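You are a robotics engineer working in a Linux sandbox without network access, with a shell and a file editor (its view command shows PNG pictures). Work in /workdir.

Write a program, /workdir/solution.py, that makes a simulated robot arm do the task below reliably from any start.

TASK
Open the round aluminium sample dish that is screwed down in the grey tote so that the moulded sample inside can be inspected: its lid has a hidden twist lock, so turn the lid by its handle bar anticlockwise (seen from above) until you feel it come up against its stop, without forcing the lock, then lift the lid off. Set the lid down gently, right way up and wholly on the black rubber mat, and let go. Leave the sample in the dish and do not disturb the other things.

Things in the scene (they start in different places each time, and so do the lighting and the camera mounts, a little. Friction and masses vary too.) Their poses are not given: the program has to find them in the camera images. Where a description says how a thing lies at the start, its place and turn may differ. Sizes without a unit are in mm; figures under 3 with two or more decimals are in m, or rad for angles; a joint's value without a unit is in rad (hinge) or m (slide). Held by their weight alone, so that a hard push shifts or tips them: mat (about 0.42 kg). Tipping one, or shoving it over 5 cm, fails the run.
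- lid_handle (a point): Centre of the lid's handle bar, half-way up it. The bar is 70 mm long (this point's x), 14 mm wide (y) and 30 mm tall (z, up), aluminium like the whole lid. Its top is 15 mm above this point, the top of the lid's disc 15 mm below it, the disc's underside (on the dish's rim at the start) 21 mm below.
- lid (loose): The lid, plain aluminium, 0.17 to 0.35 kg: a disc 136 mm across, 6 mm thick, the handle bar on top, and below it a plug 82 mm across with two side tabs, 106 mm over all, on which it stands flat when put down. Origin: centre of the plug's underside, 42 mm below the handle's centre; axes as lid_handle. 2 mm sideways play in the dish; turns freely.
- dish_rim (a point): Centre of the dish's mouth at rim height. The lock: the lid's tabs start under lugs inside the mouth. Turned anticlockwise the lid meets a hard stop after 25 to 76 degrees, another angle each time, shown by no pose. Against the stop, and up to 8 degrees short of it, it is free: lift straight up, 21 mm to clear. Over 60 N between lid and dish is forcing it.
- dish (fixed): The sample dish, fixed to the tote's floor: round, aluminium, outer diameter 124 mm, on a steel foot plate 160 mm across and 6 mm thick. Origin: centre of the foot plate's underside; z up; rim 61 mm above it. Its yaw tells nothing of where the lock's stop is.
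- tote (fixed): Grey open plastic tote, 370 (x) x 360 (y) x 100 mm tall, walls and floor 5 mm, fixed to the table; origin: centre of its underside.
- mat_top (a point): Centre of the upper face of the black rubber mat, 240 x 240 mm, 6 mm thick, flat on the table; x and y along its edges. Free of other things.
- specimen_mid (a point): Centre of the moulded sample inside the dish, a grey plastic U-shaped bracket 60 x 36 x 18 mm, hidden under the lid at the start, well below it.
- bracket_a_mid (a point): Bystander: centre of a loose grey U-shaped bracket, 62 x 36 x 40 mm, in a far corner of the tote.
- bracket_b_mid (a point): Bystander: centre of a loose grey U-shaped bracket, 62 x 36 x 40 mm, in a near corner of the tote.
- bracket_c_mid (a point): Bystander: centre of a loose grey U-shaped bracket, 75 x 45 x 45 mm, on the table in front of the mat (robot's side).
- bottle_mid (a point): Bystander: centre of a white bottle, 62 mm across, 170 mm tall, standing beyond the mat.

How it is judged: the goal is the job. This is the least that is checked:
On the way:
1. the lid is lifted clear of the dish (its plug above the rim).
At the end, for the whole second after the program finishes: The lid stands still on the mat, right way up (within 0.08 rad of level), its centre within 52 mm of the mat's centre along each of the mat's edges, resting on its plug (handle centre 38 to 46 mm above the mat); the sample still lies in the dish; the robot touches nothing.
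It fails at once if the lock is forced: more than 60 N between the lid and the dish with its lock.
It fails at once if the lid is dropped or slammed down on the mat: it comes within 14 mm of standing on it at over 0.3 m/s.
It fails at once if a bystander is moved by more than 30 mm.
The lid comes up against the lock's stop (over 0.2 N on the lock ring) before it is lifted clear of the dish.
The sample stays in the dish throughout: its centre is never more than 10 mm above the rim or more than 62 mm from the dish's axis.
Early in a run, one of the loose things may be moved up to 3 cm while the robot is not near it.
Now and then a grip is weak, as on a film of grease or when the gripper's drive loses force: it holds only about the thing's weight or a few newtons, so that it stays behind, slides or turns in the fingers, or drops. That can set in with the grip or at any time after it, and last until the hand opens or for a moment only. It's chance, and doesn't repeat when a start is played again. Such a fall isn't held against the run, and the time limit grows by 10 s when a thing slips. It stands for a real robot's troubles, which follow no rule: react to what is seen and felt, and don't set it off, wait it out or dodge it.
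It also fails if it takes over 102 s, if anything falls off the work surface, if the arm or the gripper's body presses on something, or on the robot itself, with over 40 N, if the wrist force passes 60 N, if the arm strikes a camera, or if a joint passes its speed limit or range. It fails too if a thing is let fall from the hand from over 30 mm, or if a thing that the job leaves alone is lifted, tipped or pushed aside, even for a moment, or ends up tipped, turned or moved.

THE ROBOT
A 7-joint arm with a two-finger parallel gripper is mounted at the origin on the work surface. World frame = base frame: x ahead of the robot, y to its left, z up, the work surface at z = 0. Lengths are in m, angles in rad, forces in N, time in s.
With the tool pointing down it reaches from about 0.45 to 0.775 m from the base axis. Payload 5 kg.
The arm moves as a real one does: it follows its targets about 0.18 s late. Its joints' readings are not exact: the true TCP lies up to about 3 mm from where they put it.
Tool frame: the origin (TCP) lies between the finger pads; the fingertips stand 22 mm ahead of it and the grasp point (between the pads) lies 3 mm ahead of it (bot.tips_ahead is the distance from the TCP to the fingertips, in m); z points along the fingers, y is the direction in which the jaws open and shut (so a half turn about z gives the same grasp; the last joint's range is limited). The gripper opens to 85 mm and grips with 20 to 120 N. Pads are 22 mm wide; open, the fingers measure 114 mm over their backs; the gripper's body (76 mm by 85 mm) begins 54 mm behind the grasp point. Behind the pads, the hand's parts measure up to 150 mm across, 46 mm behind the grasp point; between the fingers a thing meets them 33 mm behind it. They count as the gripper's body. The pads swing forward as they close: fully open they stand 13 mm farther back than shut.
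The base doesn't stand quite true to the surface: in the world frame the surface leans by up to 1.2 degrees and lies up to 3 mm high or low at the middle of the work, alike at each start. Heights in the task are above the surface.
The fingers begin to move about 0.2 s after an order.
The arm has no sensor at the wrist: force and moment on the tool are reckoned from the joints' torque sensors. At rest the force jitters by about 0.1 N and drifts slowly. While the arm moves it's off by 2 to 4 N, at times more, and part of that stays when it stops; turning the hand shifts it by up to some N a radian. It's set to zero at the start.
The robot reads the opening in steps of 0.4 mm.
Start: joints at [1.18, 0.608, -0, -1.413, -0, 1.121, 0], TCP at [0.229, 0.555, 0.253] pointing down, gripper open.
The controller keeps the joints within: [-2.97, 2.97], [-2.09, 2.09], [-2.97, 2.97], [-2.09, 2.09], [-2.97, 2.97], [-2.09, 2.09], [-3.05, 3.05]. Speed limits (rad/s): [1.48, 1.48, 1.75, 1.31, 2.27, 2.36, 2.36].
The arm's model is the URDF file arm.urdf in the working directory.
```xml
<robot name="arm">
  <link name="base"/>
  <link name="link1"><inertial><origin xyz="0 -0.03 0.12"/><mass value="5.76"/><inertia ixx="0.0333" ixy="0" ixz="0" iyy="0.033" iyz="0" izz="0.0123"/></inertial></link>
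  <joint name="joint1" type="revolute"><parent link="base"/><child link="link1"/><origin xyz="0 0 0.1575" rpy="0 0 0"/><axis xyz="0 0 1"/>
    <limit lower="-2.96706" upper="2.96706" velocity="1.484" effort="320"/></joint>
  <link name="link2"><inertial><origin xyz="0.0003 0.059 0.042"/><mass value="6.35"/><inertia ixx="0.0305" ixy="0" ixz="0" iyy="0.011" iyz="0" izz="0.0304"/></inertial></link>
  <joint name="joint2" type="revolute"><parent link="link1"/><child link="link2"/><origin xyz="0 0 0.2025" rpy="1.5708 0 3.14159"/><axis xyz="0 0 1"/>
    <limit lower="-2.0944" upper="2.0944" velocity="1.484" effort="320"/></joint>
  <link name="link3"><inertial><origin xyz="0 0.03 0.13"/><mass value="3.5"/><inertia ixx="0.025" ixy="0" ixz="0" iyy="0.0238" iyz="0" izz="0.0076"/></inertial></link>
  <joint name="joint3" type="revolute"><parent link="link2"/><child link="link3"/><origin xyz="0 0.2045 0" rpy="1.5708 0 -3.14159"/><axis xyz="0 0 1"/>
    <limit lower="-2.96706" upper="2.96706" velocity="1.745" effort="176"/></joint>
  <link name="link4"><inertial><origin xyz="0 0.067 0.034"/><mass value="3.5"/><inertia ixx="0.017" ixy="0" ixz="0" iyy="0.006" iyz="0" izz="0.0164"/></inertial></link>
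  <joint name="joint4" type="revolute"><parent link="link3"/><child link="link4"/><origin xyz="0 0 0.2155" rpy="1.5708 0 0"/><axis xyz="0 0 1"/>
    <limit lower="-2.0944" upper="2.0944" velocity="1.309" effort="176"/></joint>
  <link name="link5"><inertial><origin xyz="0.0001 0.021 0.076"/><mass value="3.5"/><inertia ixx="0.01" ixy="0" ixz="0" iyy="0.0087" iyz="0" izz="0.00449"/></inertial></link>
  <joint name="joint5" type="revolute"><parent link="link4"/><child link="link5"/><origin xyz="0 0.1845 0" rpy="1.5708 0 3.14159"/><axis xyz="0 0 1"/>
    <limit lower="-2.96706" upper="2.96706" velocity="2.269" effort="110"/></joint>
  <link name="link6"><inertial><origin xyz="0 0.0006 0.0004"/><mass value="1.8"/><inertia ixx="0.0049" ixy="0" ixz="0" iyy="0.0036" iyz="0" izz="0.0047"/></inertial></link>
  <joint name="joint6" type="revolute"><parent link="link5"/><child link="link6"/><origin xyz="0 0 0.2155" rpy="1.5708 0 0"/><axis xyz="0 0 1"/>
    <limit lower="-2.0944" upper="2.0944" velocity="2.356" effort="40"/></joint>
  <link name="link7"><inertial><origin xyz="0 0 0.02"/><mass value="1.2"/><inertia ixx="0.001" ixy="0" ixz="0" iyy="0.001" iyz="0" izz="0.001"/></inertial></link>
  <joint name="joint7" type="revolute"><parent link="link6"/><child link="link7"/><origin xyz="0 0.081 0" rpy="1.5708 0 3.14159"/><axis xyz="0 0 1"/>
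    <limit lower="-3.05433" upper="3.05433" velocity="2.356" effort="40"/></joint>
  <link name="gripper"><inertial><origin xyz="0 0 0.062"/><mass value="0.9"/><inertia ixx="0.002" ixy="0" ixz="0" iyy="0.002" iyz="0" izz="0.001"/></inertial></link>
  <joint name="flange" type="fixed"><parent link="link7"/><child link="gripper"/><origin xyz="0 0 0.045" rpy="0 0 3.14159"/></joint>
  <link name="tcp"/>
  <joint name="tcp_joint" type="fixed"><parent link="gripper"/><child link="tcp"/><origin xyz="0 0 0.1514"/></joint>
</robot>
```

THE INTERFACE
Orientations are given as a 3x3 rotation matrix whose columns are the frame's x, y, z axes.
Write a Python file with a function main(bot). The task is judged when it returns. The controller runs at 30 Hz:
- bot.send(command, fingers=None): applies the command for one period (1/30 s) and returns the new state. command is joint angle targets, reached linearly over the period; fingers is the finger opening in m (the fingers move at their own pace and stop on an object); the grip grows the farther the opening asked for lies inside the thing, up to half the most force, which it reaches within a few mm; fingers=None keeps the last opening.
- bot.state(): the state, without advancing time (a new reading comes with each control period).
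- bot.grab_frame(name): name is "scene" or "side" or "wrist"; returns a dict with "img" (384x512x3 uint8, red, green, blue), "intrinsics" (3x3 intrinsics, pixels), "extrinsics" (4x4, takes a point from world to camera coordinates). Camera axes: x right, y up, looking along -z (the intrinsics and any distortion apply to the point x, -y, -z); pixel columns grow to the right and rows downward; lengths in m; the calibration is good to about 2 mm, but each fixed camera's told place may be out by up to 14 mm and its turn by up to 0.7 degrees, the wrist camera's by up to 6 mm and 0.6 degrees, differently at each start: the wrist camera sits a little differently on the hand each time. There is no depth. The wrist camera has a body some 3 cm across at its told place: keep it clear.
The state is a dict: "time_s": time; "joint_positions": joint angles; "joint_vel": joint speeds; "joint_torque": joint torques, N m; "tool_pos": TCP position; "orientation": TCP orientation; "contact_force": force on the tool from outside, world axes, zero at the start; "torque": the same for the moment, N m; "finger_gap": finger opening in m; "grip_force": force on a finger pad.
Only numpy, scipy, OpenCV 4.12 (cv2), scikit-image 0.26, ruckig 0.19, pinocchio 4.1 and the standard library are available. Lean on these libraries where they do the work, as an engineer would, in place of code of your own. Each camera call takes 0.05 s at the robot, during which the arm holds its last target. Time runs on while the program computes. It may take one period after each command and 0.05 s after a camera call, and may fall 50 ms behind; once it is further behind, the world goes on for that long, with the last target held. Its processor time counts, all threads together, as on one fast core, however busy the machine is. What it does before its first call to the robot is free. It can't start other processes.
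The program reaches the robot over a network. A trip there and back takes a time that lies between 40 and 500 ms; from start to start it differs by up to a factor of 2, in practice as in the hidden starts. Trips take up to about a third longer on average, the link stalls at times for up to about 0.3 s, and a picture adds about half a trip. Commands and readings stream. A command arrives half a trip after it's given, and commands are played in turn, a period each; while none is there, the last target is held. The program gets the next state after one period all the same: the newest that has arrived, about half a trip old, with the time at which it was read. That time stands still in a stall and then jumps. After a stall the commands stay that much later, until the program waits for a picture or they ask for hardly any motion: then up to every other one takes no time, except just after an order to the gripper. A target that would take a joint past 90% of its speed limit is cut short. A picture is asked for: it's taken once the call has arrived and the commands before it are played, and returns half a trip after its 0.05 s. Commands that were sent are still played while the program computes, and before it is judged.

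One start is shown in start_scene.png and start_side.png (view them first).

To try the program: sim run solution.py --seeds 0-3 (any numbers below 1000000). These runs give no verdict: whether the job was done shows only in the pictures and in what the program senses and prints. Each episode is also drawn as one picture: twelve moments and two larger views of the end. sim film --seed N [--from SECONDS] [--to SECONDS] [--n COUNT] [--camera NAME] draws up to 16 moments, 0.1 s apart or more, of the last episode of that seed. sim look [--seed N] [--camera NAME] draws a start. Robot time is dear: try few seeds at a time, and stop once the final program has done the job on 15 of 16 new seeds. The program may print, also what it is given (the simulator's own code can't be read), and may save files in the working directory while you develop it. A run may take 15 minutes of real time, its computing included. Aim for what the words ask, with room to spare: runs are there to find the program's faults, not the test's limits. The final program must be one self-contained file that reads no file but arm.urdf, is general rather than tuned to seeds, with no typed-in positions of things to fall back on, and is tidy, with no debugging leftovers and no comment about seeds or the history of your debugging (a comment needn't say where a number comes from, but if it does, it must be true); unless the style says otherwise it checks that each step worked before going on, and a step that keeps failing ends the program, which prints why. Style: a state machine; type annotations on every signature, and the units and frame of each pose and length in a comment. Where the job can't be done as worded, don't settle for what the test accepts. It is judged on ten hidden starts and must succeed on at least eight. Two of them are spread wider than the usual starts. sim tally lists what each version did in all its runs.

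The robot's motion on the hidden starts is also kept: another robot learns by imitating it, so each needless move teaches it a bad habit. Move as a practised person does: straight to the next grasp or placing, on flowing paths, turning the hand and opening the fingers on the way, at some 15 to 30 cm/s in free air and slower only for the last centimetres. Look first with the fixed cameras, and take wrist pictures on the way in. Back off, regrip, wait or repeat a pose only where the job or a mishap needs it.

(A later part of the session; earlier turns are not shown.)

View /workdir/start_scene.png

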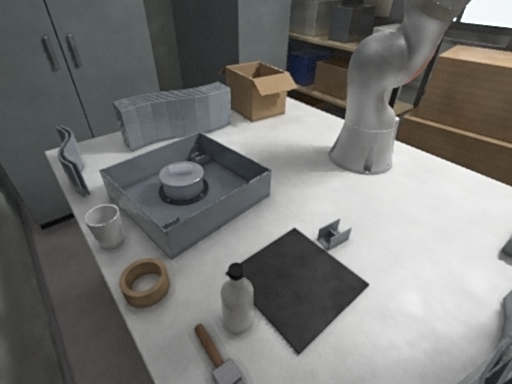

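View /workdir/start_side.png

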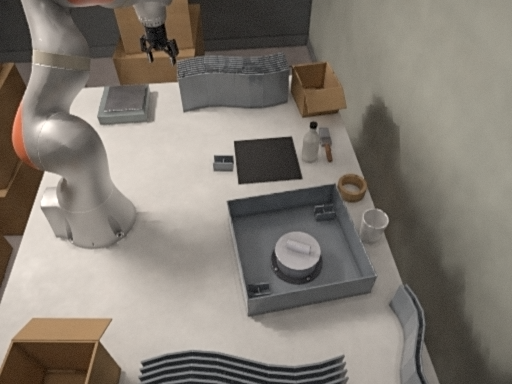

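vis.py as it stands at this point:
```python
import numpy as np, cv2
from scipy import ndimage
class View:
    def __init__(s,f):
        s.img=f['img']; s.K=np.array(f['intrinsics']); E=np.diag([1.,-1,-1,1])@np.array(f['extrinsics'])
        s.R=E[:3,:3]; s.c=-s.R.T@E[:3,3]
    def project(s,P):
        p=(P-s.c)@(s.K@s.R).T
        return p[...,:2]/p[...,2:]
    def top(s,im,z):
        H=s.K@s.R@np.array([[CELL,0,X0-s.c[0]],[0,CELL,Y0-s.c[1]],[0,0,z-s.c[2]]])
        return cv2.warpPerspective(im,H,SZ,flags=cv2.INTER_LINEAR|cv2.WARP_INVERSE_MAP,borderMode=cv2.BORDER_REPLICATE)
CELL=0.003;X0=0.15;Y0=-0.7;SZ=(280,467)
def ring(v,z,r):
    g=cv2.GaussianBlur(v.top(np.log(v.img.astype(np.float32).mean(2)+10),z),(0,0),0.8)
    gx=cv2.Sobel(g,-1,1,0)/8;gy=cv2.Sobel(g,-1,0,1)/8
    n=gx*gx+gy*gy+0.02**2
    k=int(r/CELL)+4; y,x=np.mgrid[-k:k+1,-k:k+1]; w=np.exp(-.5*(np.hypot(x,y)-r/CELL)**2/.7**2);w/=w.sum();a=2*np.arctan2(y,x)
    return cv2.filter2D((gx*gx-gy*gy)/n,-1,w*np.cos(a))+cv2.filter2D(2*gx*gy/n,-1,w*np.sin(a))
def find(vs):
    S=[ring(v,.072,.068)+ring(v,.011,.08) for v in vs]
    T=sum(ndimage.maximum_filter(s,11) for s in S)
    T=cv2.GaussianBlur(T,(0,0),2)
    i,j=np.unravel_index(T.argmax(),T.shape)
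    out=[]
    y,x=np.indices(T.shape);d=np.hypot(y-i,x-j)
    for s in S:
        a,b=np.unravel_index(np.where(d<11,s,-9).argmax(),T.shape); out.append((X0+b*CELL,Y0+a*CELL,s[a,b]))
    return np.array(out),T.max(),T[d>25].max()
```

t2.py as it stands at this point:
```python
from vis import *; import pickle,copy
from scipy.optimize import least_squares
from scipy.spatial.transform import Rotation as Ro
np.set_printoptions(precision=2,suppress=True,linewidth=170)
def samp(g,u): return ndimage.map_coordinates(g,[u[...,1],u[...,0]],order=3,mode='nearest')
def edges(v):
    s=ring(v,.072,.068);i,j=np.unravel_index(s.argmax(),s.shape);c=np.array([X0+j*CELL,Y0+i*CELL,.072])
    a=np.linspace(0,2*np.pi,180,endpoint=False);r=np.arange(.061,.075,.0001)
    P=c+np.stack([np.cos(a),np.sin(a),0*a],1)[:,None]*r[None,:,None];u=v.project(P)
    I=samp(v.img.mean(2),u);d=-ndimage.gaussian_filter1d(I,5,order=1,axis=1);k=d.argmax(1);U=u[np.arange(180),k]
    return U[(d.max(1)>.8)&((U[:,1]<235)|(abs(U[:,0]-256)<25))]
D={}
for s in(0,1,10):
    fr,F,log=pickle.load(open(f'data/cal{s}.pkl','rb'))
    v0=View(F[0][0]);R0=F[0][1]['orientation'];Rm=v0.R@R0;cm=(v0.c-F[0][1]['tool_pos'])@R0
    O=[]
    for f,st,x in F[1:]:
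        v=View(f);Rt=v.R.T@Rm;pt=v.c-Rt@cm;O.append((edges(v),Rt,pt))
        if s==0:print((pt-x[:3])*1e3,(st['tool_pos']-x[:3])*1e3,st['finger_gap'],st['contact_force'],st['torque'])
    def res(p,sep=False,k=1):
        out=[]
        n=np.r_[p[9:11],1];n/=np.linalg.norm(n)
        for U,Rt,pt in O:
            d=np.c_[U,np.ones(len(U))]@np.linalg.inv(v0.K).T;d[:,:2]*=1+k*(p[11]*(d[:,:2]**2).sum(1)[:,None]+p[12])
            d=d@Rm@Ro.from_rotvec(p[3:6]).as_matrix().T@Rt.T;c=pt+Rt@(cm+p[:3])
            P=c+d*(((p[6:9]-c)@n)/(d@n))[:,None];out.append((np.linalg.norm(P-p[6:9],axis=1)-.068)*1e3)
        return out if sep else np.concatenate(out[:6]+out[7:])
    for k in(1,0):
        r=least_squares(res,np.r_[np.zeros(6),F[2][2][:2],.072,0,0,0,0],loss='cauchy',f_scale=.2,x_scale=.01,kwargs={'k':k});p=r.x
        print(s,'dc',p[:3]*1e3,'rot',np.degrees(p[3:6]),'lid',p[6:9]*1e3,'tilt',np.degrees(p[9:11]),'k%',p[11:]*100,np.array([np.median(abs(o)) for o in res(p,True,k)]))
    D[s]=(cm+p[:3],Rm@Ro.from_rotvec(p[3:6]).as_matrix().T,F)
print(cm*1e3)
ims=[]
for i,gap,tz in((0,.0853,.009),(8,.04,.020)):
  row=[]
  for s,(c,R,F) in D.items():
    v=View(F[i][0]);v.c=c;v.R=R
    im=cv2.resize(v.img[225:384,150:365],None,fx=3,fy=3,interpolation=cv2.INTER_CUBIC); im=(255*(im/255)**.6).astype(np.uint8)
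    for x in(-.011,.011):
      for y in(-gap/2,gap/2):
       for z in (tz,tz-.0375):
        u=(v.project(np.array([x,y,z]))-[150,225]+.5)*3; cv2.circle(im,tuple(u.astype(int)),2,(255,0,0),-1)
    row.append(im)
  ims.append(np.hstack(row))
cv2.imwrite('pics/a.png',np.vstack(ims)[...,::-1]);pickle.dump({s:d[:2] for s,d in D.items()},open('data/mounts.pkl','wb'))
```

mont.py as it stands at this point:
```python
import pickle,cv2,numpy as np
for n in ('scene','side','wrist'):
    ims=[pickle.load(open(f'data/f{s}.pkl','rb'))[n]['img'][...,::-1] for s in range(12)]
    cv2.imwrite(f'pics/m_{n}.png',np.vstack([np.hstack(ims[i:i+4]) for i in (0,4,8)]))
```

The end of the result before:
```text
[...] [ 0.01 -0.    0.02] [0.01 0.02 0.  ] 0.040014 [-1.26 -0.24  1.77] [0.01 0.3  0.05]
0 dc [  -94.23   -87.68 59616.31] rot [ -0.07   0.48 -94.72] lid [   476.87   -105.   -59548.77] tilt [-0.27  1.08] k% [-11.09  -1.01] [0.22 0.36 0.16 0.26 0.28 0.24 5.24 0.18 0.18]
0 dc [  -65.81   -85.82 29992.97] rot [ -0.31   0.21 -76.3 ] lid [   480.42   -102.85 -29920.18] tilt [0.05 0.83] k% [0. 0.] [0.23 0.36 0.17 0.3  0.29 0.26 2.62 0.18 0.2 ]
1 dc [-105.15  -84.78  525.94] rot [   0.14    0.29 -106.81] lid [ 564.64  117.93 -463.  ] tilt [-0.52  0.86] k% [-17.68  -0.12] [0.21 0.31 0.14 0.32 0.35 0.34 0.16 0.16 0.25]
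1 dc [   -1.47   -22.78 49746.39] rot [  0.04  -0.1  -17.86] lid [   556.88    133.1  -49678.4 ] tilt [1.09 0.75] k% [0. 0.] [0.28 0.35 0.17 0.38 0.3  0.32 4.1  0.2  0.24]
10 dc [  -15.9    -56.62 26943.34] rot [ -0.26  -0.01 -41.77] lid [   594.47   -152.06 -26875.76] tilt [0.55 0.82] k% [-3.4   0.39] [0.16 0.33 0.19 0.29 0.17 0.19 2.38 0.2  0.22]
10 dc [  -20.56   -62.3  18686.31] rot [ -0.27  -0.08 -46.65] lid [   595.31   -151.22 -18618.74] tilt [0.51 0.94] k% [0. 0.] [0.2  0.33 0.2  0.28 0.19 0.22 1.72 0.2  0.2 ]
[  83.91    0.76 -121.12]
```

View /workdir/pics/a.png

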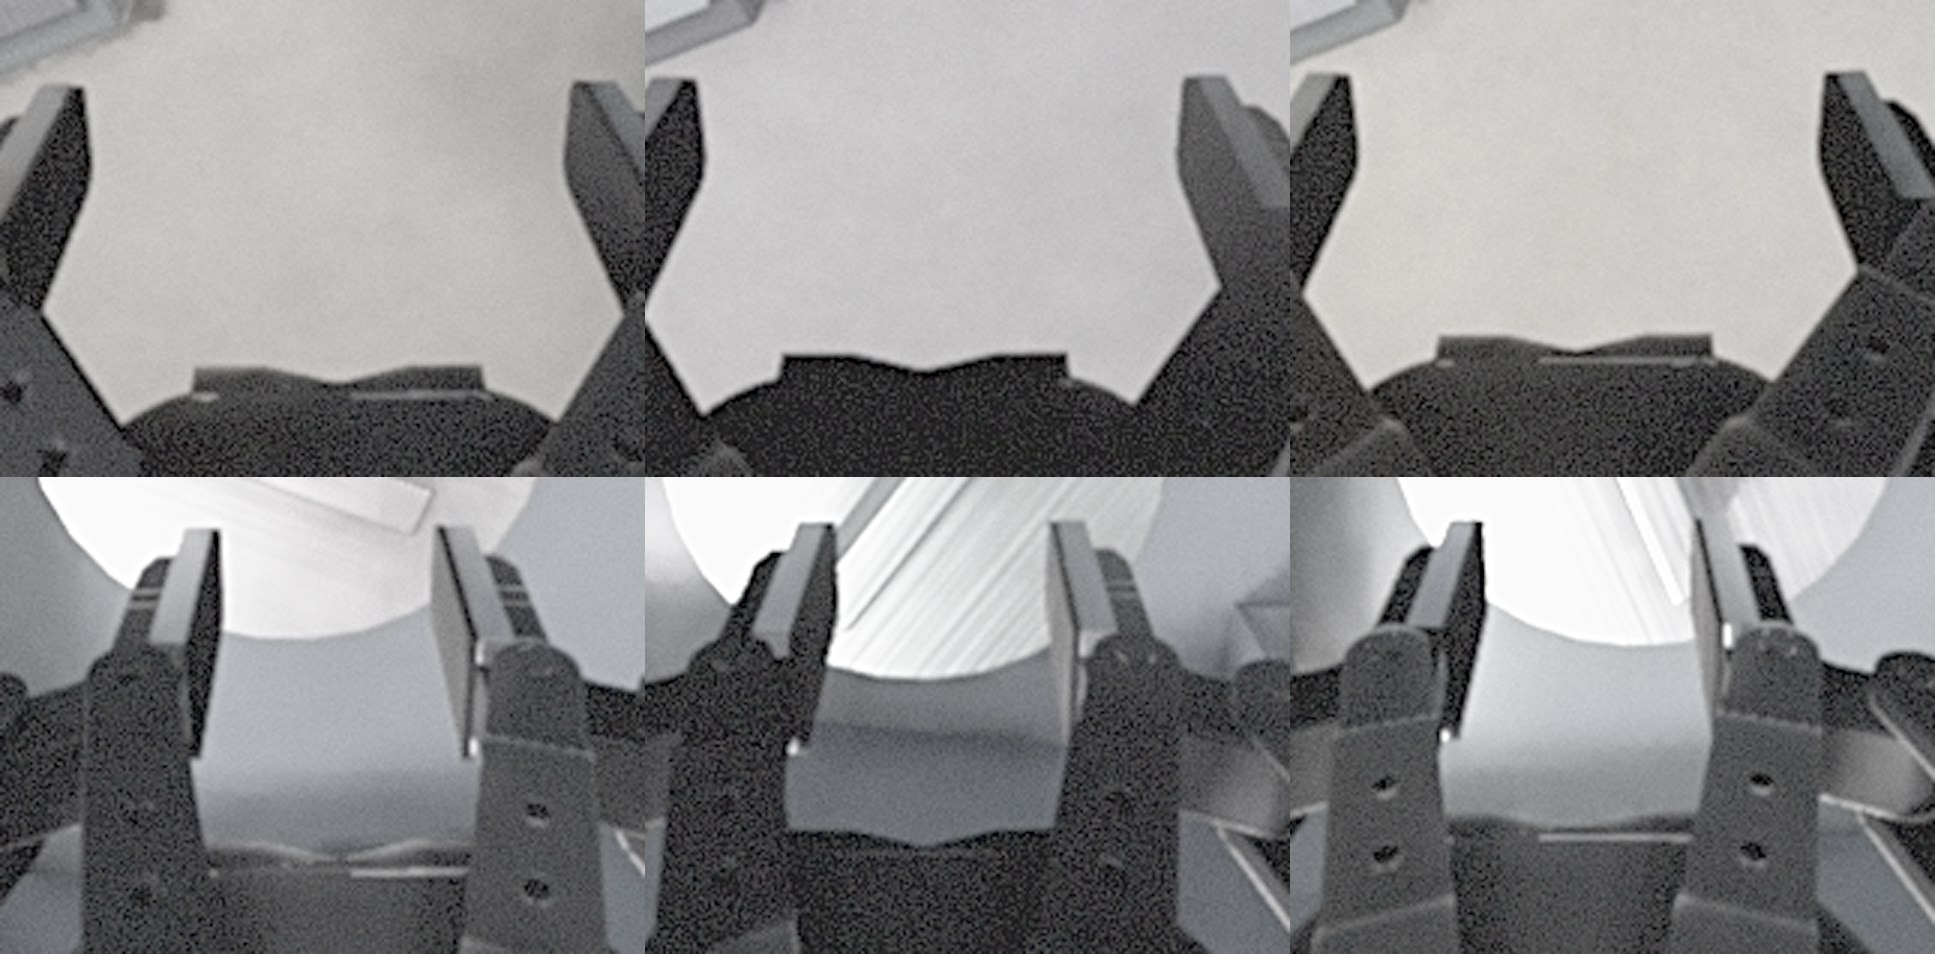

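```bash
cd /workdir; sed -i 's/np.concatenate(out\[:6\]+out\[7:\])/np.concatenate(out[:6]+out[7:])/; s/^        out=\[\]$/        out=[];p[2]=0;p[5]=0/' t2.py; python3 t2.py | tail -7
cat > plot.py <<'E'
import numpy as np,cv2
def plot(t,P,fn='pics/p.png',W=1500,H=170):
    ims=[]
    for name,Y in P.items():
        Y=np.array(Y,float).reshape(len(t),-1);im=np.full((H,W,3),255,np.uint8);lo,hi=Y.min(),Y.max()+1e-9
        X=(t-t[0])/(t[-1]-t[0])*(W-1)
        for k in range(int(t[0])+1,int(t[-1])+1):
            x=int((k-t[0])/(t[-1]-t[0])*(W-1));cv2.line(im,(x,0),(x,H),(225,)*3);cv2.putText(im,str(k),(x,H-3),0,.35,(90,)*3)
        y=int(H-5-(0-lo)/(hi-lo)*(H-10));
        if 0<=y<H:cv2.line(im,(0,y),(W,y),(200,)*3)
        for y,c in zip(Y.T,[(0,0,220),(0,150,0),(220,0,0),(0,0,0)]):
            cv2.polylines(im,[np.c_[X,H-5-(y-lo)/(hi-lo)*(H-10)].astype(np.int32)],False,c)
        cv2.putText(im,f'{name} [{lo:.2f},{hi:.2f}]',(3,14),0,.5,(0,0,0));im[-1]=0;ims.append(im)
    cv2.imwrite(fn,np.vstack(ims))
def plog(log,t0=0,t1=999,fn='pics/p.png'):
    log=[l for l in log if t0<=l[3]['time_s']<=t1]
    g=lambda k:np.array([l[3][k] for l in log]);t=g('time_s')
    plot(t,{'F':g('contact_force'),'M':g('torque'),'tau7':g('joint_torque')[:,6],'q7 deg':np.degrees(np.c_[g('joint_positions')[:,6],[l[2][6] for l in log]]),'pos mm':(g('tool_pos')-g('tool_pos')[0])*1e3,'gap':np.minimum(np.c_[g('finger_gap'),[l[1] for l in log]]*1e3,22),'grip':g('grip_force')},fn)
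E
python3 -c "
from plot import *;import pickle
plog(pickle.load(open('data/cal0.pkl','rb'))[2])"
```

View /workdir/pics/a.png

View /workdir/pics/p.png

```text
0 dc [     3.32     -2.99 -18920.68] rot [-0.38  0.24 59.31] lid [ 495.4  -108.11   67.58] tilt [1.12 0.15] k% [-11.12  -0.99] [0.22 0.35 0.17 0.26 0.27 0.26 0.23 0.19 0.19]
0 dc [    3.06    -2.86 -8706.53] rot [  -0.36   -0.02 -332.82] lid [ 495.47 -108.06   72.79] tilt [0.83 0.13] k% [0. 0.] [0.23 0.38 0.17 0.3  0.29 0.26 0.22 0.18 0.21]
1 dc [     2.66      3.21 -53891.07] rot [  -0.13    0.24 4256.49] lid [558.54 136.54  62.96] tilt [0.98 0.25] k% [-17.64  -0.12] [0.21 0.31 0.14 0.32 0.35 0.34 0.16 0.16 0.24]
1 dc [   2.75    4.13 6675.13] rot [  0.05  -0.08 228.14] lid [558.41 136.65  67.96] tilt [1.27 0.38] k% [0. 0.] [0.28 0.37 0.18 0.38 0.3  0.31 0.2  0.21 0.23]
10 dc [  3.75   3.05 306.15] rot [ -0.24  -0.11 -11.44] lid [ 585.36 -155.7    67.65] tilt [0.97 0.25] k% [-3.35  0.41] [0.16 0.33 0.19 0.29 0.17 0.2  0.21 0.2  0.22]
10 dc [   4.13    3.16 -225.52] rot [-0.22 -0.18 64.47] lid [ 585.38 -155.75   67.58] tilt [1.04 0.27] k% [0. 0.] [0.2  0.34 0.2  0.28 0.19 0.22 0.21 0.19 0.2 ]
[  83.91    0.76 -121.12]
```

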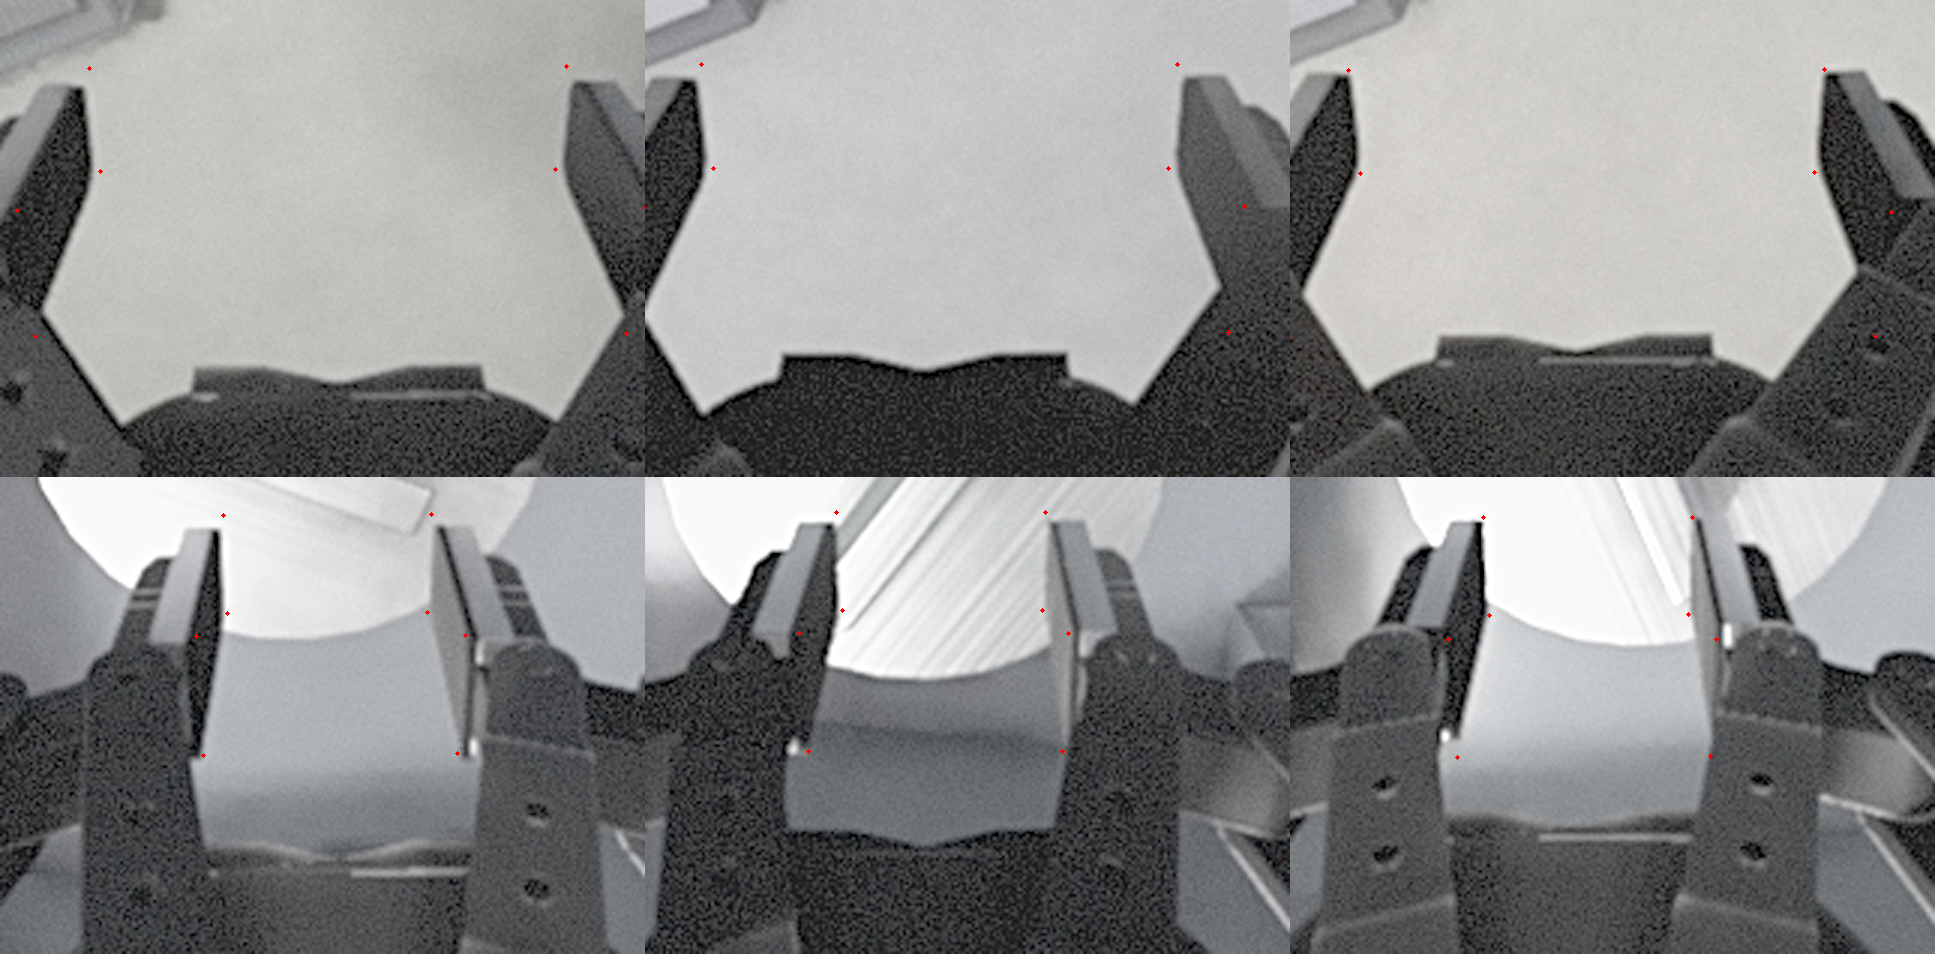

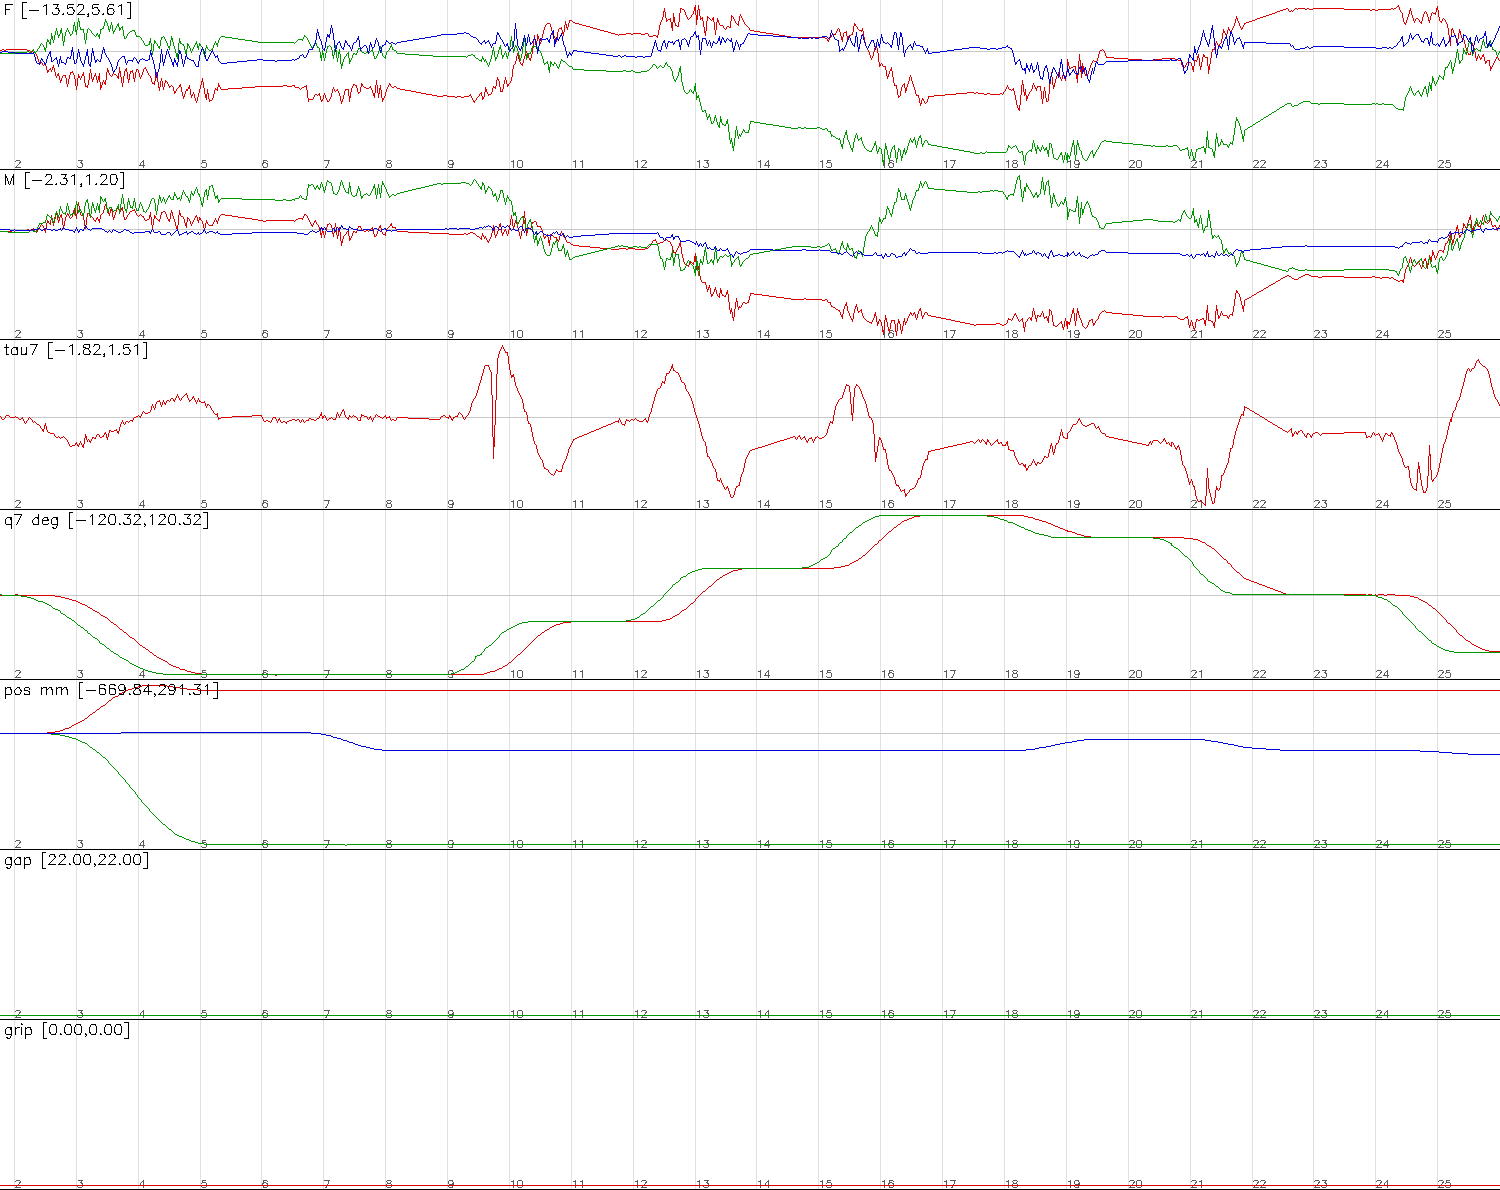

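```bash
cd /workdir; cat > t3.py <<'E'
from vis import *; import pickle
from scipy.optimize import least_squares
from scipy.spatial.transform import Rotation as Ro
np.set_printoptions(precision=2,suppress=True,linewidth=170)
def samp(g,u): return ndimage.map_coordinates(g,[u[...,1],u[...,0]],order=1,mode='nearest')
M=pickle.load(open('data/mounts.pkl','rb'))
D=[pickle.load(open(f'data/f{s}.pkl','rb')) for s in range(12)]
G=[cv2.GaussianBlur(d['wrist']['img'].mean(2),(0,0),.7) for d in D]
v0=View(D[0]['wrist']);R0=D[0]['st']['orientation'];Rm=v0.R@R0;cm=(v0.c-D[0]['st']['tool_pos'])@R0;K=v0.K
for g in G[:4]:
    xs=np.arange(5,190);ys=[]
    for x in xs:
        y0=int(108-x*.47);r=np.arange(y0-12,y0+12,.1);ys.append(r[ndimage.gaussian_filter1d(samp(g,np.c_[r*0+x,r]),8,order=1).argmax()])
    c=np.polyfit(xs-97,ys,2);print('sag px',c[0]*92**2,np.std(np.polyval(c,xs-97)-ys))
def proj(P,c,R): p=(P-c)@(K@R).T;return p[...,:2]/p[...,2:]
px=np.array([[(52,86),(79,87)],[(84,95),(90,150)],[(86,195),(52,290)],[(56,333),(110,410)],[(192,388),(194,372)],[(202,368),(255,367)],[(275,369),(328,382)]])/3+[149.5,224.5]
dep=np.array([[146,146],[147,151],[148,125],[115,100],[92,92],[92,92],[92,92]])*1e-3
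c0,Rc0=M[0]
def segs(q):
    q=q.reshape(7,2,2);t=px[:,1]-px[:,0];n=t[:,::-1]*[1,-1]/np.linalg.norm(t,axis=1)[:,None]
    u=px+n[:,None]*q[...,:1]*1e3
    return c0+(np.concatenate([u,np.ones((7,2,1))],2)@np.linalg.inv(K).T*(dep+q[...,1])[...,None])@Rc0
def pts(S):
    S=np.concatenate([S,(S*[1,-1,1])[:,::-1]]);w=np.linspace(0,1,8)[None,:,None]
    return (S[:,:1]*(1-w)+S[:,1:]*w).reshape(-1,3),np.repeat(S[:,1]-S[:,0],8,0)
cam=lambda p:(cm+p[:3],Rm@Ro.from_rotvec(p[3:]).as_matrix().T)
def un(P,T,p):
    u=proj(P,*cam(p));t=proj(P+T*.01,*cam(p))-u;return u,t[:,::-1]*[1,-1]/np.linalg.norm(t,axis=1)[:,None]
q=np.zeros(28);P,T=pts(segs(q));C=np.zeros((12,6))
for s in range(12):
    best=-1e9
    for x in np.arange(-8,8.1,1):
        for y in np.arange(-8,8.1,1):
            p=np.r_[x,y,0,0,0,0]*1e-3;u,n=un(P,T,p);sc=(samp(G[s],u+3*n)-samp(G[s],u-3*n)).sum()
            if sc>best:best=sc;C[s]=p
for reach in(6,4,3,2,2):
    P,T=pts(segs(q));O=[]
    for s in range(12):
        u,n=un(P,T,C[s]);r=np.arange(-reach,reach,.05);U=u[:,None]+n[:,None]*r[:,None];d=samp(G[s],U+n[:,None]*.8)-samp(G[s],U-n[:,None]*.8);d=ndimage.gaussian_filter1d(d,10,axis=1)
        O.append((U[np.arange(len(u)),d.argmax(1)],n,d.max(1)>10))
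    def res(z):
        q=z[:28];C=z[28:].reshape(12,6);P,_=pts(segs(q))
        r=[((proj(P,*cam(C[s]))-O[s][0])*O[s][1]).sum(1)*O[s][2]/.3 for s in range(12)]
        r=[np.sign(a)*np.sqrt(np.log1p(a*a)) for a in r]
        r+=[q[1::2]/.015,(C/[.004,.004,.003,.004,.004,.004]).ravel()]
        for s,(c,R) in M.items():
            X=np.array([[0,0,.05],[0,0,.1]]);cc=c.copy();cc[2]=cm[2]+C[s,2];Z=Ro.from_rotvec([0,0,C[s,5]]).as_matrix()
            r.append((proj(X,*cam(C[s]))-proj(X,cc,R)).ravel()/.3)
        return np.concatenate(r)
    R=least_squares(res,np.r_[q,C.ravel()],x_scale=1e-3,max_nfev=30);q=R.x[:28];C=R.x[28:].reshape(12,6)
    print(np.median(abs(R.fun[:12*112]))*.3,R.fun[-12:]*.3)
print(np.c_[C[:,:3]*1e3,np.degrees(C[:,3:])]);print(repr(segs(q).reshape(7,6)*1e3))
E
python3 t3.py
```

```text
sag px -0.5187696354033707 6.322506907607975
sag px 3.065731935199433 5.6770016267578916
sag px 2.7873467316024247 5.76592295636583
sag px -0.6918076963562417 6.800243053984364
0.08960234963474602 [-0.13  0.17 -0.21  0.16  0.01 -0.2  -0.2  -0.08  0.09 -0.1   0.03  0.06]
0.0785620633259813 [-0.03 -0.05 -0.06 -0.01  0.01 -0.21 -0.14 -0.01  0.1   0.05  0.12  0.23]
0.08824276607629401 [-0.06 -0.03 -0.1   0.01 -0.   -0.2  -0.21  0.01  0.08  0.    0.03  0.2 ]
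0.09015550759621573 [-0.06 -0.05 -0.09  0.01 -0.01 -0.2  -0.2   0.01  0.08  0.    0.04  0.2 ]
0.08582452848943688 [-0.04 -0.04 -0.06  0.02 -0.   -0.21 -0.18  0.    0.08  0.    0.05  0.21]
[[ 2.78 -2.58  1.74 -0.39  0.05  0.23]
 [ 1.67  3.88  0.81 -0.13  0.16  0.19]
 [ 4.2  -0.21 -0.66  0.43  0.   -0.05]
 [-0.82 -0.55  2.22 -0.16  0.05  0.14]
 [-1.01  0.14 -4.82 -0.11 -0.06  0.43]
 [-3.46 -1.68 -2.6  -0.01 -0.39 -0.13]
 [-0.83 -1.83  3.98 -0.07  0.25  0.25]
 [-0.67  2.36  0.97  0.11  0.23  0.41]
 [ 0.69  2.48  1.14  0.37  0.19 -0.17]
 [ 0.78 -1.9   2.01  0.18 -0.53  0.2 ]
 [ 3.1   3.3  -2.76 -0.23  0.09  0.17]
 [ 4.49 -0.51 -1.95  0.49  0.05  0.09]]
array([[  8.35, -49.88,   9.96,  10.32, -43.78,   6.1 ],
       [  5.02, -43.6 ,   9.91,  -6.79, -43.63,   9.93],
       [-12.08, -43.82,   3.65, -11.01, -43.3 , -19.64],
       [ 18.24, -27.75, -54.68,  18.32, -20.17, -63.57],
       [ 10.42, -17.53, -55.11,   9.46, -14.91, -52.73],
       [ 11.49, -14.62, -52.21,  11.03,  -8.92, -51.83],
       [ 11.1 ,  -6.37, -52.26,  11.46,  -0.61, -54.1 ]])
```

```bash
cd /workdir; cat > p1.py <<'E'
"""Open the twist-lock sample dish and set its lid down on the rubber mat.

Units: m, rad, N, N m, s. Poses are in the world (robot base) frame unless a comment names another.
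"""
from __future__ import annotations

from collections import deque
from collections.abc import Callable, Iterator, Sequence
from dataclasses import dataclass, replace
from enum import Enum, auto
from typing import Any

import cv2
import numpy as np
import pinocchio as pin
from scipy import ndimage
from scipy.interpolate import BPoly
from scipy.optimize import least_squares

Array = np.ndarray
Pose = pin.SE3

# The lid. Its frame: origin at the centre of the handle bar, x along the bar, z up. Lengths in m.
LID_RADIUS = 0.068
DISC_TOP = -0.015  # z of the disc's upper face, lid frame
BAR_TOP = 0.015  # z of the bar's upper face, lid frame
BAR_WIDTH = 0.014
PLUG_DEPTH = 0.042  # from the lid's origin down to the face it stands on

# The dish, tote and mat: sizes, and heights above the work surface, in m.
FOOT_RADIUS = 0.080
FOOT_HEIGHT = 0.011
SEATED_HEIGHT = 0.087  # of the lid's origin on the shut dish
TOTE_HEIGHT = 0.100
MAT_HALF = 0.120
MAT_HEIGHT = 0.006

# Plan views cover the table in front of the robot: world (x, y) of the first cell and cell size, in m.
PLAN_ORIGIN = np.array([0.15, -0.70])
PLAN_CELL = 0.003
PLAN_SIZE = (280, 468)  # cells along x and y

# Straight pieces of the -y half of the open hand's silhouette, as the wrist camera sees it:
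# pairs of end points, tool frame, m. Fitted to wrist pictures of the hand.
HAND_EDGES = 1e-3 * np.array([
    [[8.35, -49.88, 9.96], [10.32, -43.78, 6.10]],
    [[5.02, -43.60, 9.91], [-6.79, -43.63, 9.93]],
    [[-12.08, -43.82, 3.65], [-11.01, -43.30, -19.64]],
    [[18.24, -27.75, -54.68], [18.32, -20.17, -63.57]],
    [[10.42, -17.53, -55.11], [9.46, -14.91, -52.73]],
    [[11.49, -14.62, -52.21], [11.03, -8.92, -51.83]],
    [[11.10, -6.37, -52.26], [11.46, -0.61, -54.10]],
])


# ---------------------------------------------------------------------------------------- geometry

def shift(x: float = 0.0, y: float = 0.0, z: float = 0.0) -> Pose:
    """A pure translation, m."""
    return Pose(np.eye(3), np.array([x, y, z], float))


def spin(angle: float) -> Pose:
    """A pure turn about z, rad."""
    return Pose(pin.exp3(np.array([0.0, 0.0, angle])), np.zeros(3))


def transform(pose: Pose, points: Array) -> Array:
    """Take points (..., 3), m, from the pose's own frame to the frame it is given in."""
    return points @ pose.rotation.T + pose.translation


def heading(pose: Pose) -> float:
    """Direction of the pose's x axis about world z, rad."""
    return float(np.arctan2(pose.rotation[1, 0], pose.rotation[0, 0]))


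def wrap(angle: float, period: float = 2 * np.pi) -> float:
    """The angle, rad, brought within half a period of zero."""
    return (angle + period / 2) % period - period / 2


def polyline_outline(edges: Array, count: int) -> Array:
    """An outline along straight edges (n, 2, 3), m, with count points on each.

    An outline is an array (points, 2, 3), m, in a thing's own frame: each point and a second one a
    little farther along the edge, running so that the picture's brighter side is on the left.
    """
    share = np.linspace(0, 1, count)[:, None, None] + np.array([[0.0], [0.01]])
    return np.concatenate([start + share * (end - start) for start, end in edges])


def lid_outline() -> Array:
    """The upper edge of the lid's disc, lid frame, m."""
    angle = np.linspace(0, 2 * np.pi, 150, endpoint=False)[:, None] + [0.0, 0.01]
    return np.stack([LID_RADIUS * np.cos(angle), LID_RADIUS * np.sin(angle), np.full_like(angle, DISC_TOP)], -1)


def mat_outline() -> Array:
    """The mat's edges short of its corners, m, in the frame at the centre of its upper face."""
    edge = MAT_HALF * np.array([[1.0, 0.95, 0.0], [1.0, -0.95, 0.0]])
    return polyline_outline(np.array([transform(spin(k * np.pi / 2), edge) for k in range(4)]), 40)


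def hand_outline() -> Array:
    """Both halves of the open hand's silhouette, tool frame, m."""
    return polyline_outline(np.concatenate([HAND_EDGES, (HAND_EDGES * [1, -1, 1])[:, ::-1]]), 8)


# ------------------------------------------------------------------------------------------ vision

@dataclass(frozen=True)
class View:
    """A grey picture and the camera that took it."""

    grey: Array
    intrinsics: Array  # pixels
    pose: Pose  # camera in the world, m: x right, y down, z ahead

    @staticmethod
    def of(frame: dict[str, Any]) -> View:
        """Build a view from what the robot's camera call returns."""
        to_camera = np.diag([1.0, -1.0, -1.0, 1.0]) @ np.asarray(frame["extrinsics"])
        grey = cv2.GaussianBlur(np.asarray(frame["img"], np.float32).mean(axis=2), (0, 0), 0.7)
        return View(grey, np.asarray(frame["intrinsics"]), Pose(to_camera).inverse())

    def project(self, pose: Pose, points: Array) -> Array:
        """Pixels (..., 2) of points (..., 3), m, given in the frame of a world pose."""
        rays = transform(self.pose.actInv(pose), points) @ self.intrinsics.T
        return rays[..., :2] / rays[..., 2:]

    def sample(self, pixels: Array) -> Array:
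        """Grey levels at pixels (..., 2)."""
        return ndimage.map_coordinates(self.grey, [pixels[..., 1], pixels[..., 0]], order=1, mode="nearest")

    def plan(self, height: float) -> Array:
        """Log brightness laid out on the level plane at a world height, m: columns along x, rows along y."""
        cells = np.array([[PLAN_CELL, 0, PLAN_ORIGIN[0]], [0, PLAN_CELL, PLAN_ORIGIN[1]], [0, 0, height], [0, 0, 1]])
        homography = self.intrinsics @ self.pose.inverse().homogeneous[:3] @ cells
        return cv2.warpPerspective(np.log(self.grey + 10), homography, PLAN_SIZE,
                                   flags=cv2.INTER_LINEAR | cv2.WARP_INVERSE_MAP, borderMode=cv2.BORDER_REPLICATE)

    def edge_normals(self, pose: Pose, outline: Array) -> tuple[Array, Array]:
        """Pixels of an outline at a world pose, and the unit normals there towards the bright side."""
        pixels = self.project(pose, outline)
        normals = (pixels[:, 1] - pixels[:, 0])[:, ::-1] * [1, -1]
        return pixels[:, 0], normals / np.linalg.norm(normals, axis=1, keepdims=True)


def fit_outline(view: View, outline: Array, guess: Pose, spread: Sequence[float],
                reaches: Sequence[float]) -> tuple[Pose, float]:
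    """Fit an outline to the picture's edges; return its world pose and the share of it that lies on an edge.

    spread is how far the guess may be out in its own frame (x, y, z in m, then the turns about them in rad).
    Each round looks for edges within the next of reaches, in pixels.
    """
    def pose_at(change: Array) -> Pose:
        step = change * spread
        return guess * Pose(pin.exp3(step[3:]), step[:3])

    def misfit(change: Array) -> Array:
        return np.sum((view.project(pose_at(change), outline[seen, 0]) - edges[seen]) * normals[seen], axis=1)

    def cost(change: Array) -> Array:
        error = misfit(change) / (reach / 4)
        return np.r_[np.sign(error) * np.sqrt(np.log1p(error ** 2)), change]

    best = np.zeros(6)
    for reach in reaches:
        pixels, normals = view.edge_normals(pose_at(best), outline)
        offsets = np.arange(-reach - 1, reach + 1.01, 0.1)
        levels = view.sample(pixels[:, None] + offsets[:, None] * normals[:, None])
        rise = 10 * ndimage.gaussian_filter1d(levels, 6, order=1, axis=1)  # grey levels per pixel
        edges = pixels + offsets[rise.argmax(axis=1), None] * normals
        inside = np.all((edges > 2) & (edges < np.array(view.grey.shape[::-1]) - 3), axis=1)
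        seen = inside & (rise.max(axis=1) > 2.5)
        best = least_squares(cost, best, max_nfev=12, ftol=1e-3).x
    return pose_at(best), float(np.sum(np.abs(misfit(best)) < 1.0) / len(outline))


def ring_score(view: View, height: float, radius: float) -> Array:
    """Plan map of how well (up to 1) the edges match a level circle of a radius at a world height, m."""
    plan = view.plan(height)
    slope = (cv2.Sobel(plan, -1, 1, 0) + 1j * cv2.Sobel(plan, -1, 0, 1)) / 8
    doubled = slope ** 2 / (np.abs(slope) ** 2 + 0.02 ** 2)
    span = np.arange(-int(radius / PLAN_CELL) - 4, int(radius / PLAN_CELL) + 5)
    grid = span + 1j * span[:, None]
    weight = np.exp(-(np.abs(grid) - radius / PLAN_CELL) ** 2)
    kernel = weight / weight.sum() * np.exp(2j * np.angle(grid))
    return cv2.filter2D(doubled.real, -1, kernel.real) + cv2.filter2D(doubled.imag, -1, kernel.imag)


def plan_distance(place: Array) -> Array:
    """Plan map of the distance from a world (x, y), m."""
    x, y = (PLAN_ORIGIN[k] + PLAN_CELL * np.arange(PLAN_SIZE[k]) - place[k] for k in range(2))
    return np.hypot(x, y[:, None])


def plan_peak(score: Array, near: Array | None = None, within: float = 0.0) -> tuple[Array, float]:
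    """World (x, y), m, and value of a plan map's peak, if need be within a distance, m, of a world (x, y)."""
    if near is not None:
        score = np.where(plan_distance(near) < within, score, -np.inf)
    row, column = np.unravel_index(score.argmax(), score.shape)
    return PLAN_ORIGIN + PLAN_CELL * np.array([column, row]), float(score[row, column])


def agreement(scores: Sequence[Array]) -> Array:
    """Mean of several cameras' plan maps, each widened by what its calibration may be out."""
    return cv2.GaussianBlur(np.mean([ndimage.maximum_filter(score, 11) for score in scores], axis=0), (0, 0), 2)


def bar_score(view: View, lid: Pose, turns: Array) -> Array:
    """How sharply the picture is streaked along the bar, for each turn, rad, of a world lid pose about its z."""
    along, across = np.meshgrid(np.linspace(-0.031, 0.031, 21), np.linspace(-0.011, 0.011, 37))
    patches = np.array([np.stack([along, across, np.full_like(along, z)], -1) for z in (BAR_TOP, DISC_TOP)])
    levels = np.array([view.sample(view.project(lid * spin(turn), patches)) for turn in turns])
    slopes = np.diff(levels, axis=2)
    slopes /= np.abs(slopes) + np.abs(slopes).mean() + 1e-6
    return np.mean(slopes.mean(axis=3) ** 2, axis=(1, 2))


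def find_bar(views: Sequence[View], lids: Sequence[Pose]) -> float:
    """The turn, rad, that lays the x axis of each view's world lid pose along the handle bar."""
    best = 0.0
    for steps in (np.arange(-90, 90, 3.0), np.arange(-3, 3.1, 0.25)):
        turns = best + np.radians(steps)
        best = float(turns[np.argmax(sum(bar_score(view, lid, turns) for view, lid in zip(views, lids)))])
    return best


def find_seated_lid(views: Sequence[View]) -> Pose | None:
    """Rough world pose of the lid on its dish, from the fixed cameras."""
    scores = [ring_score(view, SEATED_HEIGHT + DISC_TOP, LID_RADIUS) + ring_score(view, FOOT_HEIGHT, FOOT_RADIUS)
              for view in views]
    place, score = plan_peak(agreement(scores))
    if score < 0.7:
        return None
    places = [plan_peak(score, place, 0.033)[0] for score in scores]
    turn = find_bar(views, [shift(*place, SEATED_HEIGHT) for place in places])
    return shift(*np.mean(places, axis=0), SEATED_HEIGHT) * spin(turn)


def find_mat(views: Sequence[View]) -> Pose | None:
    """Rough world pose of the mat's upper face, from the fixed cameras: a dark square on a bright ground."""
    plan = np.mean([view.plan(MAT_HEIGHT) for view in views], axis=0)
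    span = PLAN_CELL * np.arange(-70, 71)
    found = []
    for turn in np.radians(np.arange(-45, 45, 5)):
        grid = (span + 1j * span[:, None]) * np.exp(-1j * turn)
        beyond = np.maximum(np.abs(grid.real), np.abs(grid.imag)) - MAT_HALF
        square, border = beyond < 0, (beyond >= 0) & (beyond < 0.025)
        place, contrast = plan_peak(cv2.filter2D(plan, -1, border / border.sum() - square / square.sum()))
        found.append((contrast, shift(*place, MAT_HEIGHT) * spin(turn)))
    contrast, mat = max(found, key=lambda item: item[0])
    return mat if contrast > 0.45 else None


def find_mount_error(view: View, tool: Pose) -> Pose | None:
    """The wrist camera's true pose in the frame of its told one, from a picture of the open hand at a world pose."""
    outline = transform(view.pose.actInv(tool), hand_outline())  # told camera frame, m

    def contrast(pose: Pose) -> float:
        pixels, normals = view.edge_normals(pose, outline)
        return float(np.sum(view.sample(pixels + 3 * normals) - view.sample(pixels - 3 * normals)))

    steps = np.linspace(-0.0075, 0.0075, 11)
    guess = max((view.pose * shift(x, y) for x in steps for y in steps), key=contrast)
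    apparent, share = fit_outline(view, outline, guess, [0.004] * 6, (6, 3, 1.5))
    return apparent.actInv(view.pose) if share > 0.55 else None


def measure_lid(view: View, guess: Pose, lean: float) -> Pose | None:
    """World pose of the lid near a guess, from a wrist picture; lean, rad, is how far its tilt may be out."""
    disc = transform(guess, np.array([0.0, 0.0, DISC_TOP]))  # world, m
    place, _ = plan_peak(ring_score(view, disc[2], LID_RADIUS), disc[:2], 0.05)
    lid, share = fit_outline(view, lid_outline(), shift(*(place - disc[:2])) * guess,
                             [0.01, 0.01, 0.01, lean, lean, 1e-6], (8, 4, 2))
    return lid * spin(find_bar([view], [lid])) if share > 0.55 else None
E
cat > t4.py <<'E'
from p1 import *; import pickle,time
np.set_printoptions(precision=2,suppress=True,linewidth=170)
def d(p): return None if p is None else np.r_[p.translation*1e3,np.degrees(p.rotation[:2,2]),np.degrees(wrap(heading(p),np.pi))]
for s in range(12):
    D=pickle.load(open(f'data/f{s}.pkl','rb'));t=time.process_time();vs=[View.of(D[n]) for n in('side','scene')]
    a=find_seated_lid(vs);t1=time.process_time();b=find_mat(vs);t2=time.process_time()
    m=find_mount_error(View.of(D['wrist']),Pose(D['st']['orientation'],D['st']['tool_pos']))
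    print(s,d(a)[[0,1,5]],d(b)[[0,1,5]],d(m),np.diff([t,t1,t2,time.process_time()]))
for s in(0,1,10):
    fr,F,log=pickle.load(open(f'data/cal{s}.pkl','rb'));g=find_seated_lid([View.of(f) for f in fr])
    m=find_mount_error(View.of(F[0][0]),Pose(F[0][1]['orientation'],F[0][1]['tool_pos']))
    for f,st,x in F[1:]:
        t=time.process_time();v=View.of(f);print(s,x[2:],d(measure_lid(replace(v,pose=v.pose*m),g,.02)),round(time.process_time()-t,2))
E
python3 t4.py
```

```text
0 [ 484.5  -115.     53.75] [498. 302.   0.] [-2.58 -3.21  0.75  0.3  -0.04  0.35] [0.12 0.11 0.03]
1 [568.5  129.5  -23.25] [ 630. -274.    0.] [ 3.88 -1.88  0.25  0.06 -0.14  0.23] [0.1  0.11 0.02]
2 [ 493.5 -281.5  -16. ] [615. 212.  -5.] [-0.24 -3.79 -1.96 -0.38  0.01 -0.18] [0.11 0.12 0.02]
3 [412.5 270.5 -11. ] [ 528. -298.   -5.] [-0.57  0.04  2.4   0.1  -0.04  0.18] [0.11 0.12 0.02]
4 [ 631.5 -106.   -16. ] [474. 236.  -5.] [ 0.13  2.47 -4.21 -0.03  0.08  0.43] [0.09 0.12 0.02]
5 [447.  314.  -13.5] [ 654. -229.   -5.] [-1.76  4.08 -1.37  0.1   0.39 -0.09] [0.1  0.11 0.02]
6 [ 468. -172.  -86.] [471. 260.  -5.] [-1.82 -0.51  4.07 -0.01 -0.24  0.26] [0.1  0.11 0.02]
7 [540.   209.   -44.25] [ 516. -163.    5.] [ 2.35  0.29  1.14 -0.23 -0.22  0.35] [0.1  0.12 0.02]
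8 [ 531.  -272.5  -50. ] [588. 215.  -5.] [ 2.45 -1.05  0.91 -0.29 -0.18 -0.28] [0.1  0.11 0.02]
9 [477.  245.  -79.5] [ 510. -280.    5.] [-1.92 -1.22  1.65 -0.24  0.45  0.1 ] [0.1  0.11 0.02]
10 [ 585.   -142.      7.75] [489. 275.   5.] [ 3.3  -1.99 -3.6   0.16 -0.12  0.22] [0.1  0.1  0.02]
11 [ 421.5 -302.5   22.5] [519. 260.  -5.] [-0.53 -3.66 -3.27 -0.49 -0.04 -0.06] [0.09 0.1  0.02]
0 [0.26 1.87] [ 495.35 -107.3    83.94    0.11    2.18   55.48] 0.04
0 [0.15 1.87] [ 495.85 -107.67   84.52    0.29    1.92   55.24] 0.04
0 [0.15 0.47] [ 495.4  -107.89   85.94    0.18    0.53   54.5 ] 0.05
0 [ 0.15 -0.93] [ 495.95 -108.3    84.78    1.67   -1.22   54.25] 0.05
0 [ 0.15 -2.33] [ 495.77 -108.03   86.62    1.06    0.58   54.5 ] 0.04
0 [ 0.22 -1.73] [ 496.18 -108.13   86.68    2.4     0.2    54.53] 0.05
0 [ 0.15 -0.23] [ 495.46 -108.61   86.03    0.25   -0.92   54.  ] 0.04
0 [ 0.15 -0.23] [ 495.46 -108.58   86.11    0.25   -0.85   53.75] 0.05
0 [0.12 1.27] [ 495.47 -107.93   85.27    0.17    1.19   54.74] 0.05
1 [0.26 2.32] [557.79 137.02  79.38  -1.39   0.98 -23.49] 0.04
1 [0.15 2.32] [558.3  136.73  80.32  -0.65   1.04 -22.74] 0.04
1 [0.15 0.92] [558.5  136.46  82.13   0.77  -0.15 -24.25] 0.04
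1 [ 0.15 -0.48] [558.72 137.12  80.44   2.71   0.3  -23.28] 0.04
1 [ 0.15 -1.88] [559.07 136.94  82.2    1.86   0.9  -23.27] 0.04
1 [ 0.22 -1.28] [559.05 137.11  81.6    2.58   1.34 -23.29] 0.05
1 [0.15 0.22] [558.6  135.99  81.28   1.77  -0.97 -24.  ] 0.04
1 [0.15 0.22] [558.59 136.01  81.43   1.63  -0.89 -24.  ] 0.04
1 [0.12 1.72] [558.46 136.4   81.97   0.3   -0.01 -23.5 ] 0.04
10 [0.26 1.86] [ 584.85 -155.1    83.7     0.16    0.73    8.5 ] 0.05
10 [0.15 1.86] [ 585.46 -155.79   84.07    0.27    0.71    8.25] 0.05
10 [0.15 0.46] [ 585.32 -155.44   85.34   -0.02    0.21    8.75] 0.04
10 [ 0.15 -0.94] [ 586.49 -155.79   84.1     2.77   -0.42    8.27] 0.05
10 [ 0.15 -2.34] [ 585.32 -155.53   84.94    0.59    0.75    8.5 ] 0.05
10 [ 0.22 -1.74] [ 585.74 -155.64   85.28    1.68    1.14    8.74] 0.05
10 [ 0.15 -0.24] [ 585.64 -156.28   85.      0.87   -1.04    7.51] 0.04
10 [ 0.15 -0.24] [ 585.61 -156.28   85.      0.8    -1.05    7.51] 0.05
10 [0.12 1.26] [ 585.2  -155.73   84.53    0.09    0.82    9.  ] 0.04
```

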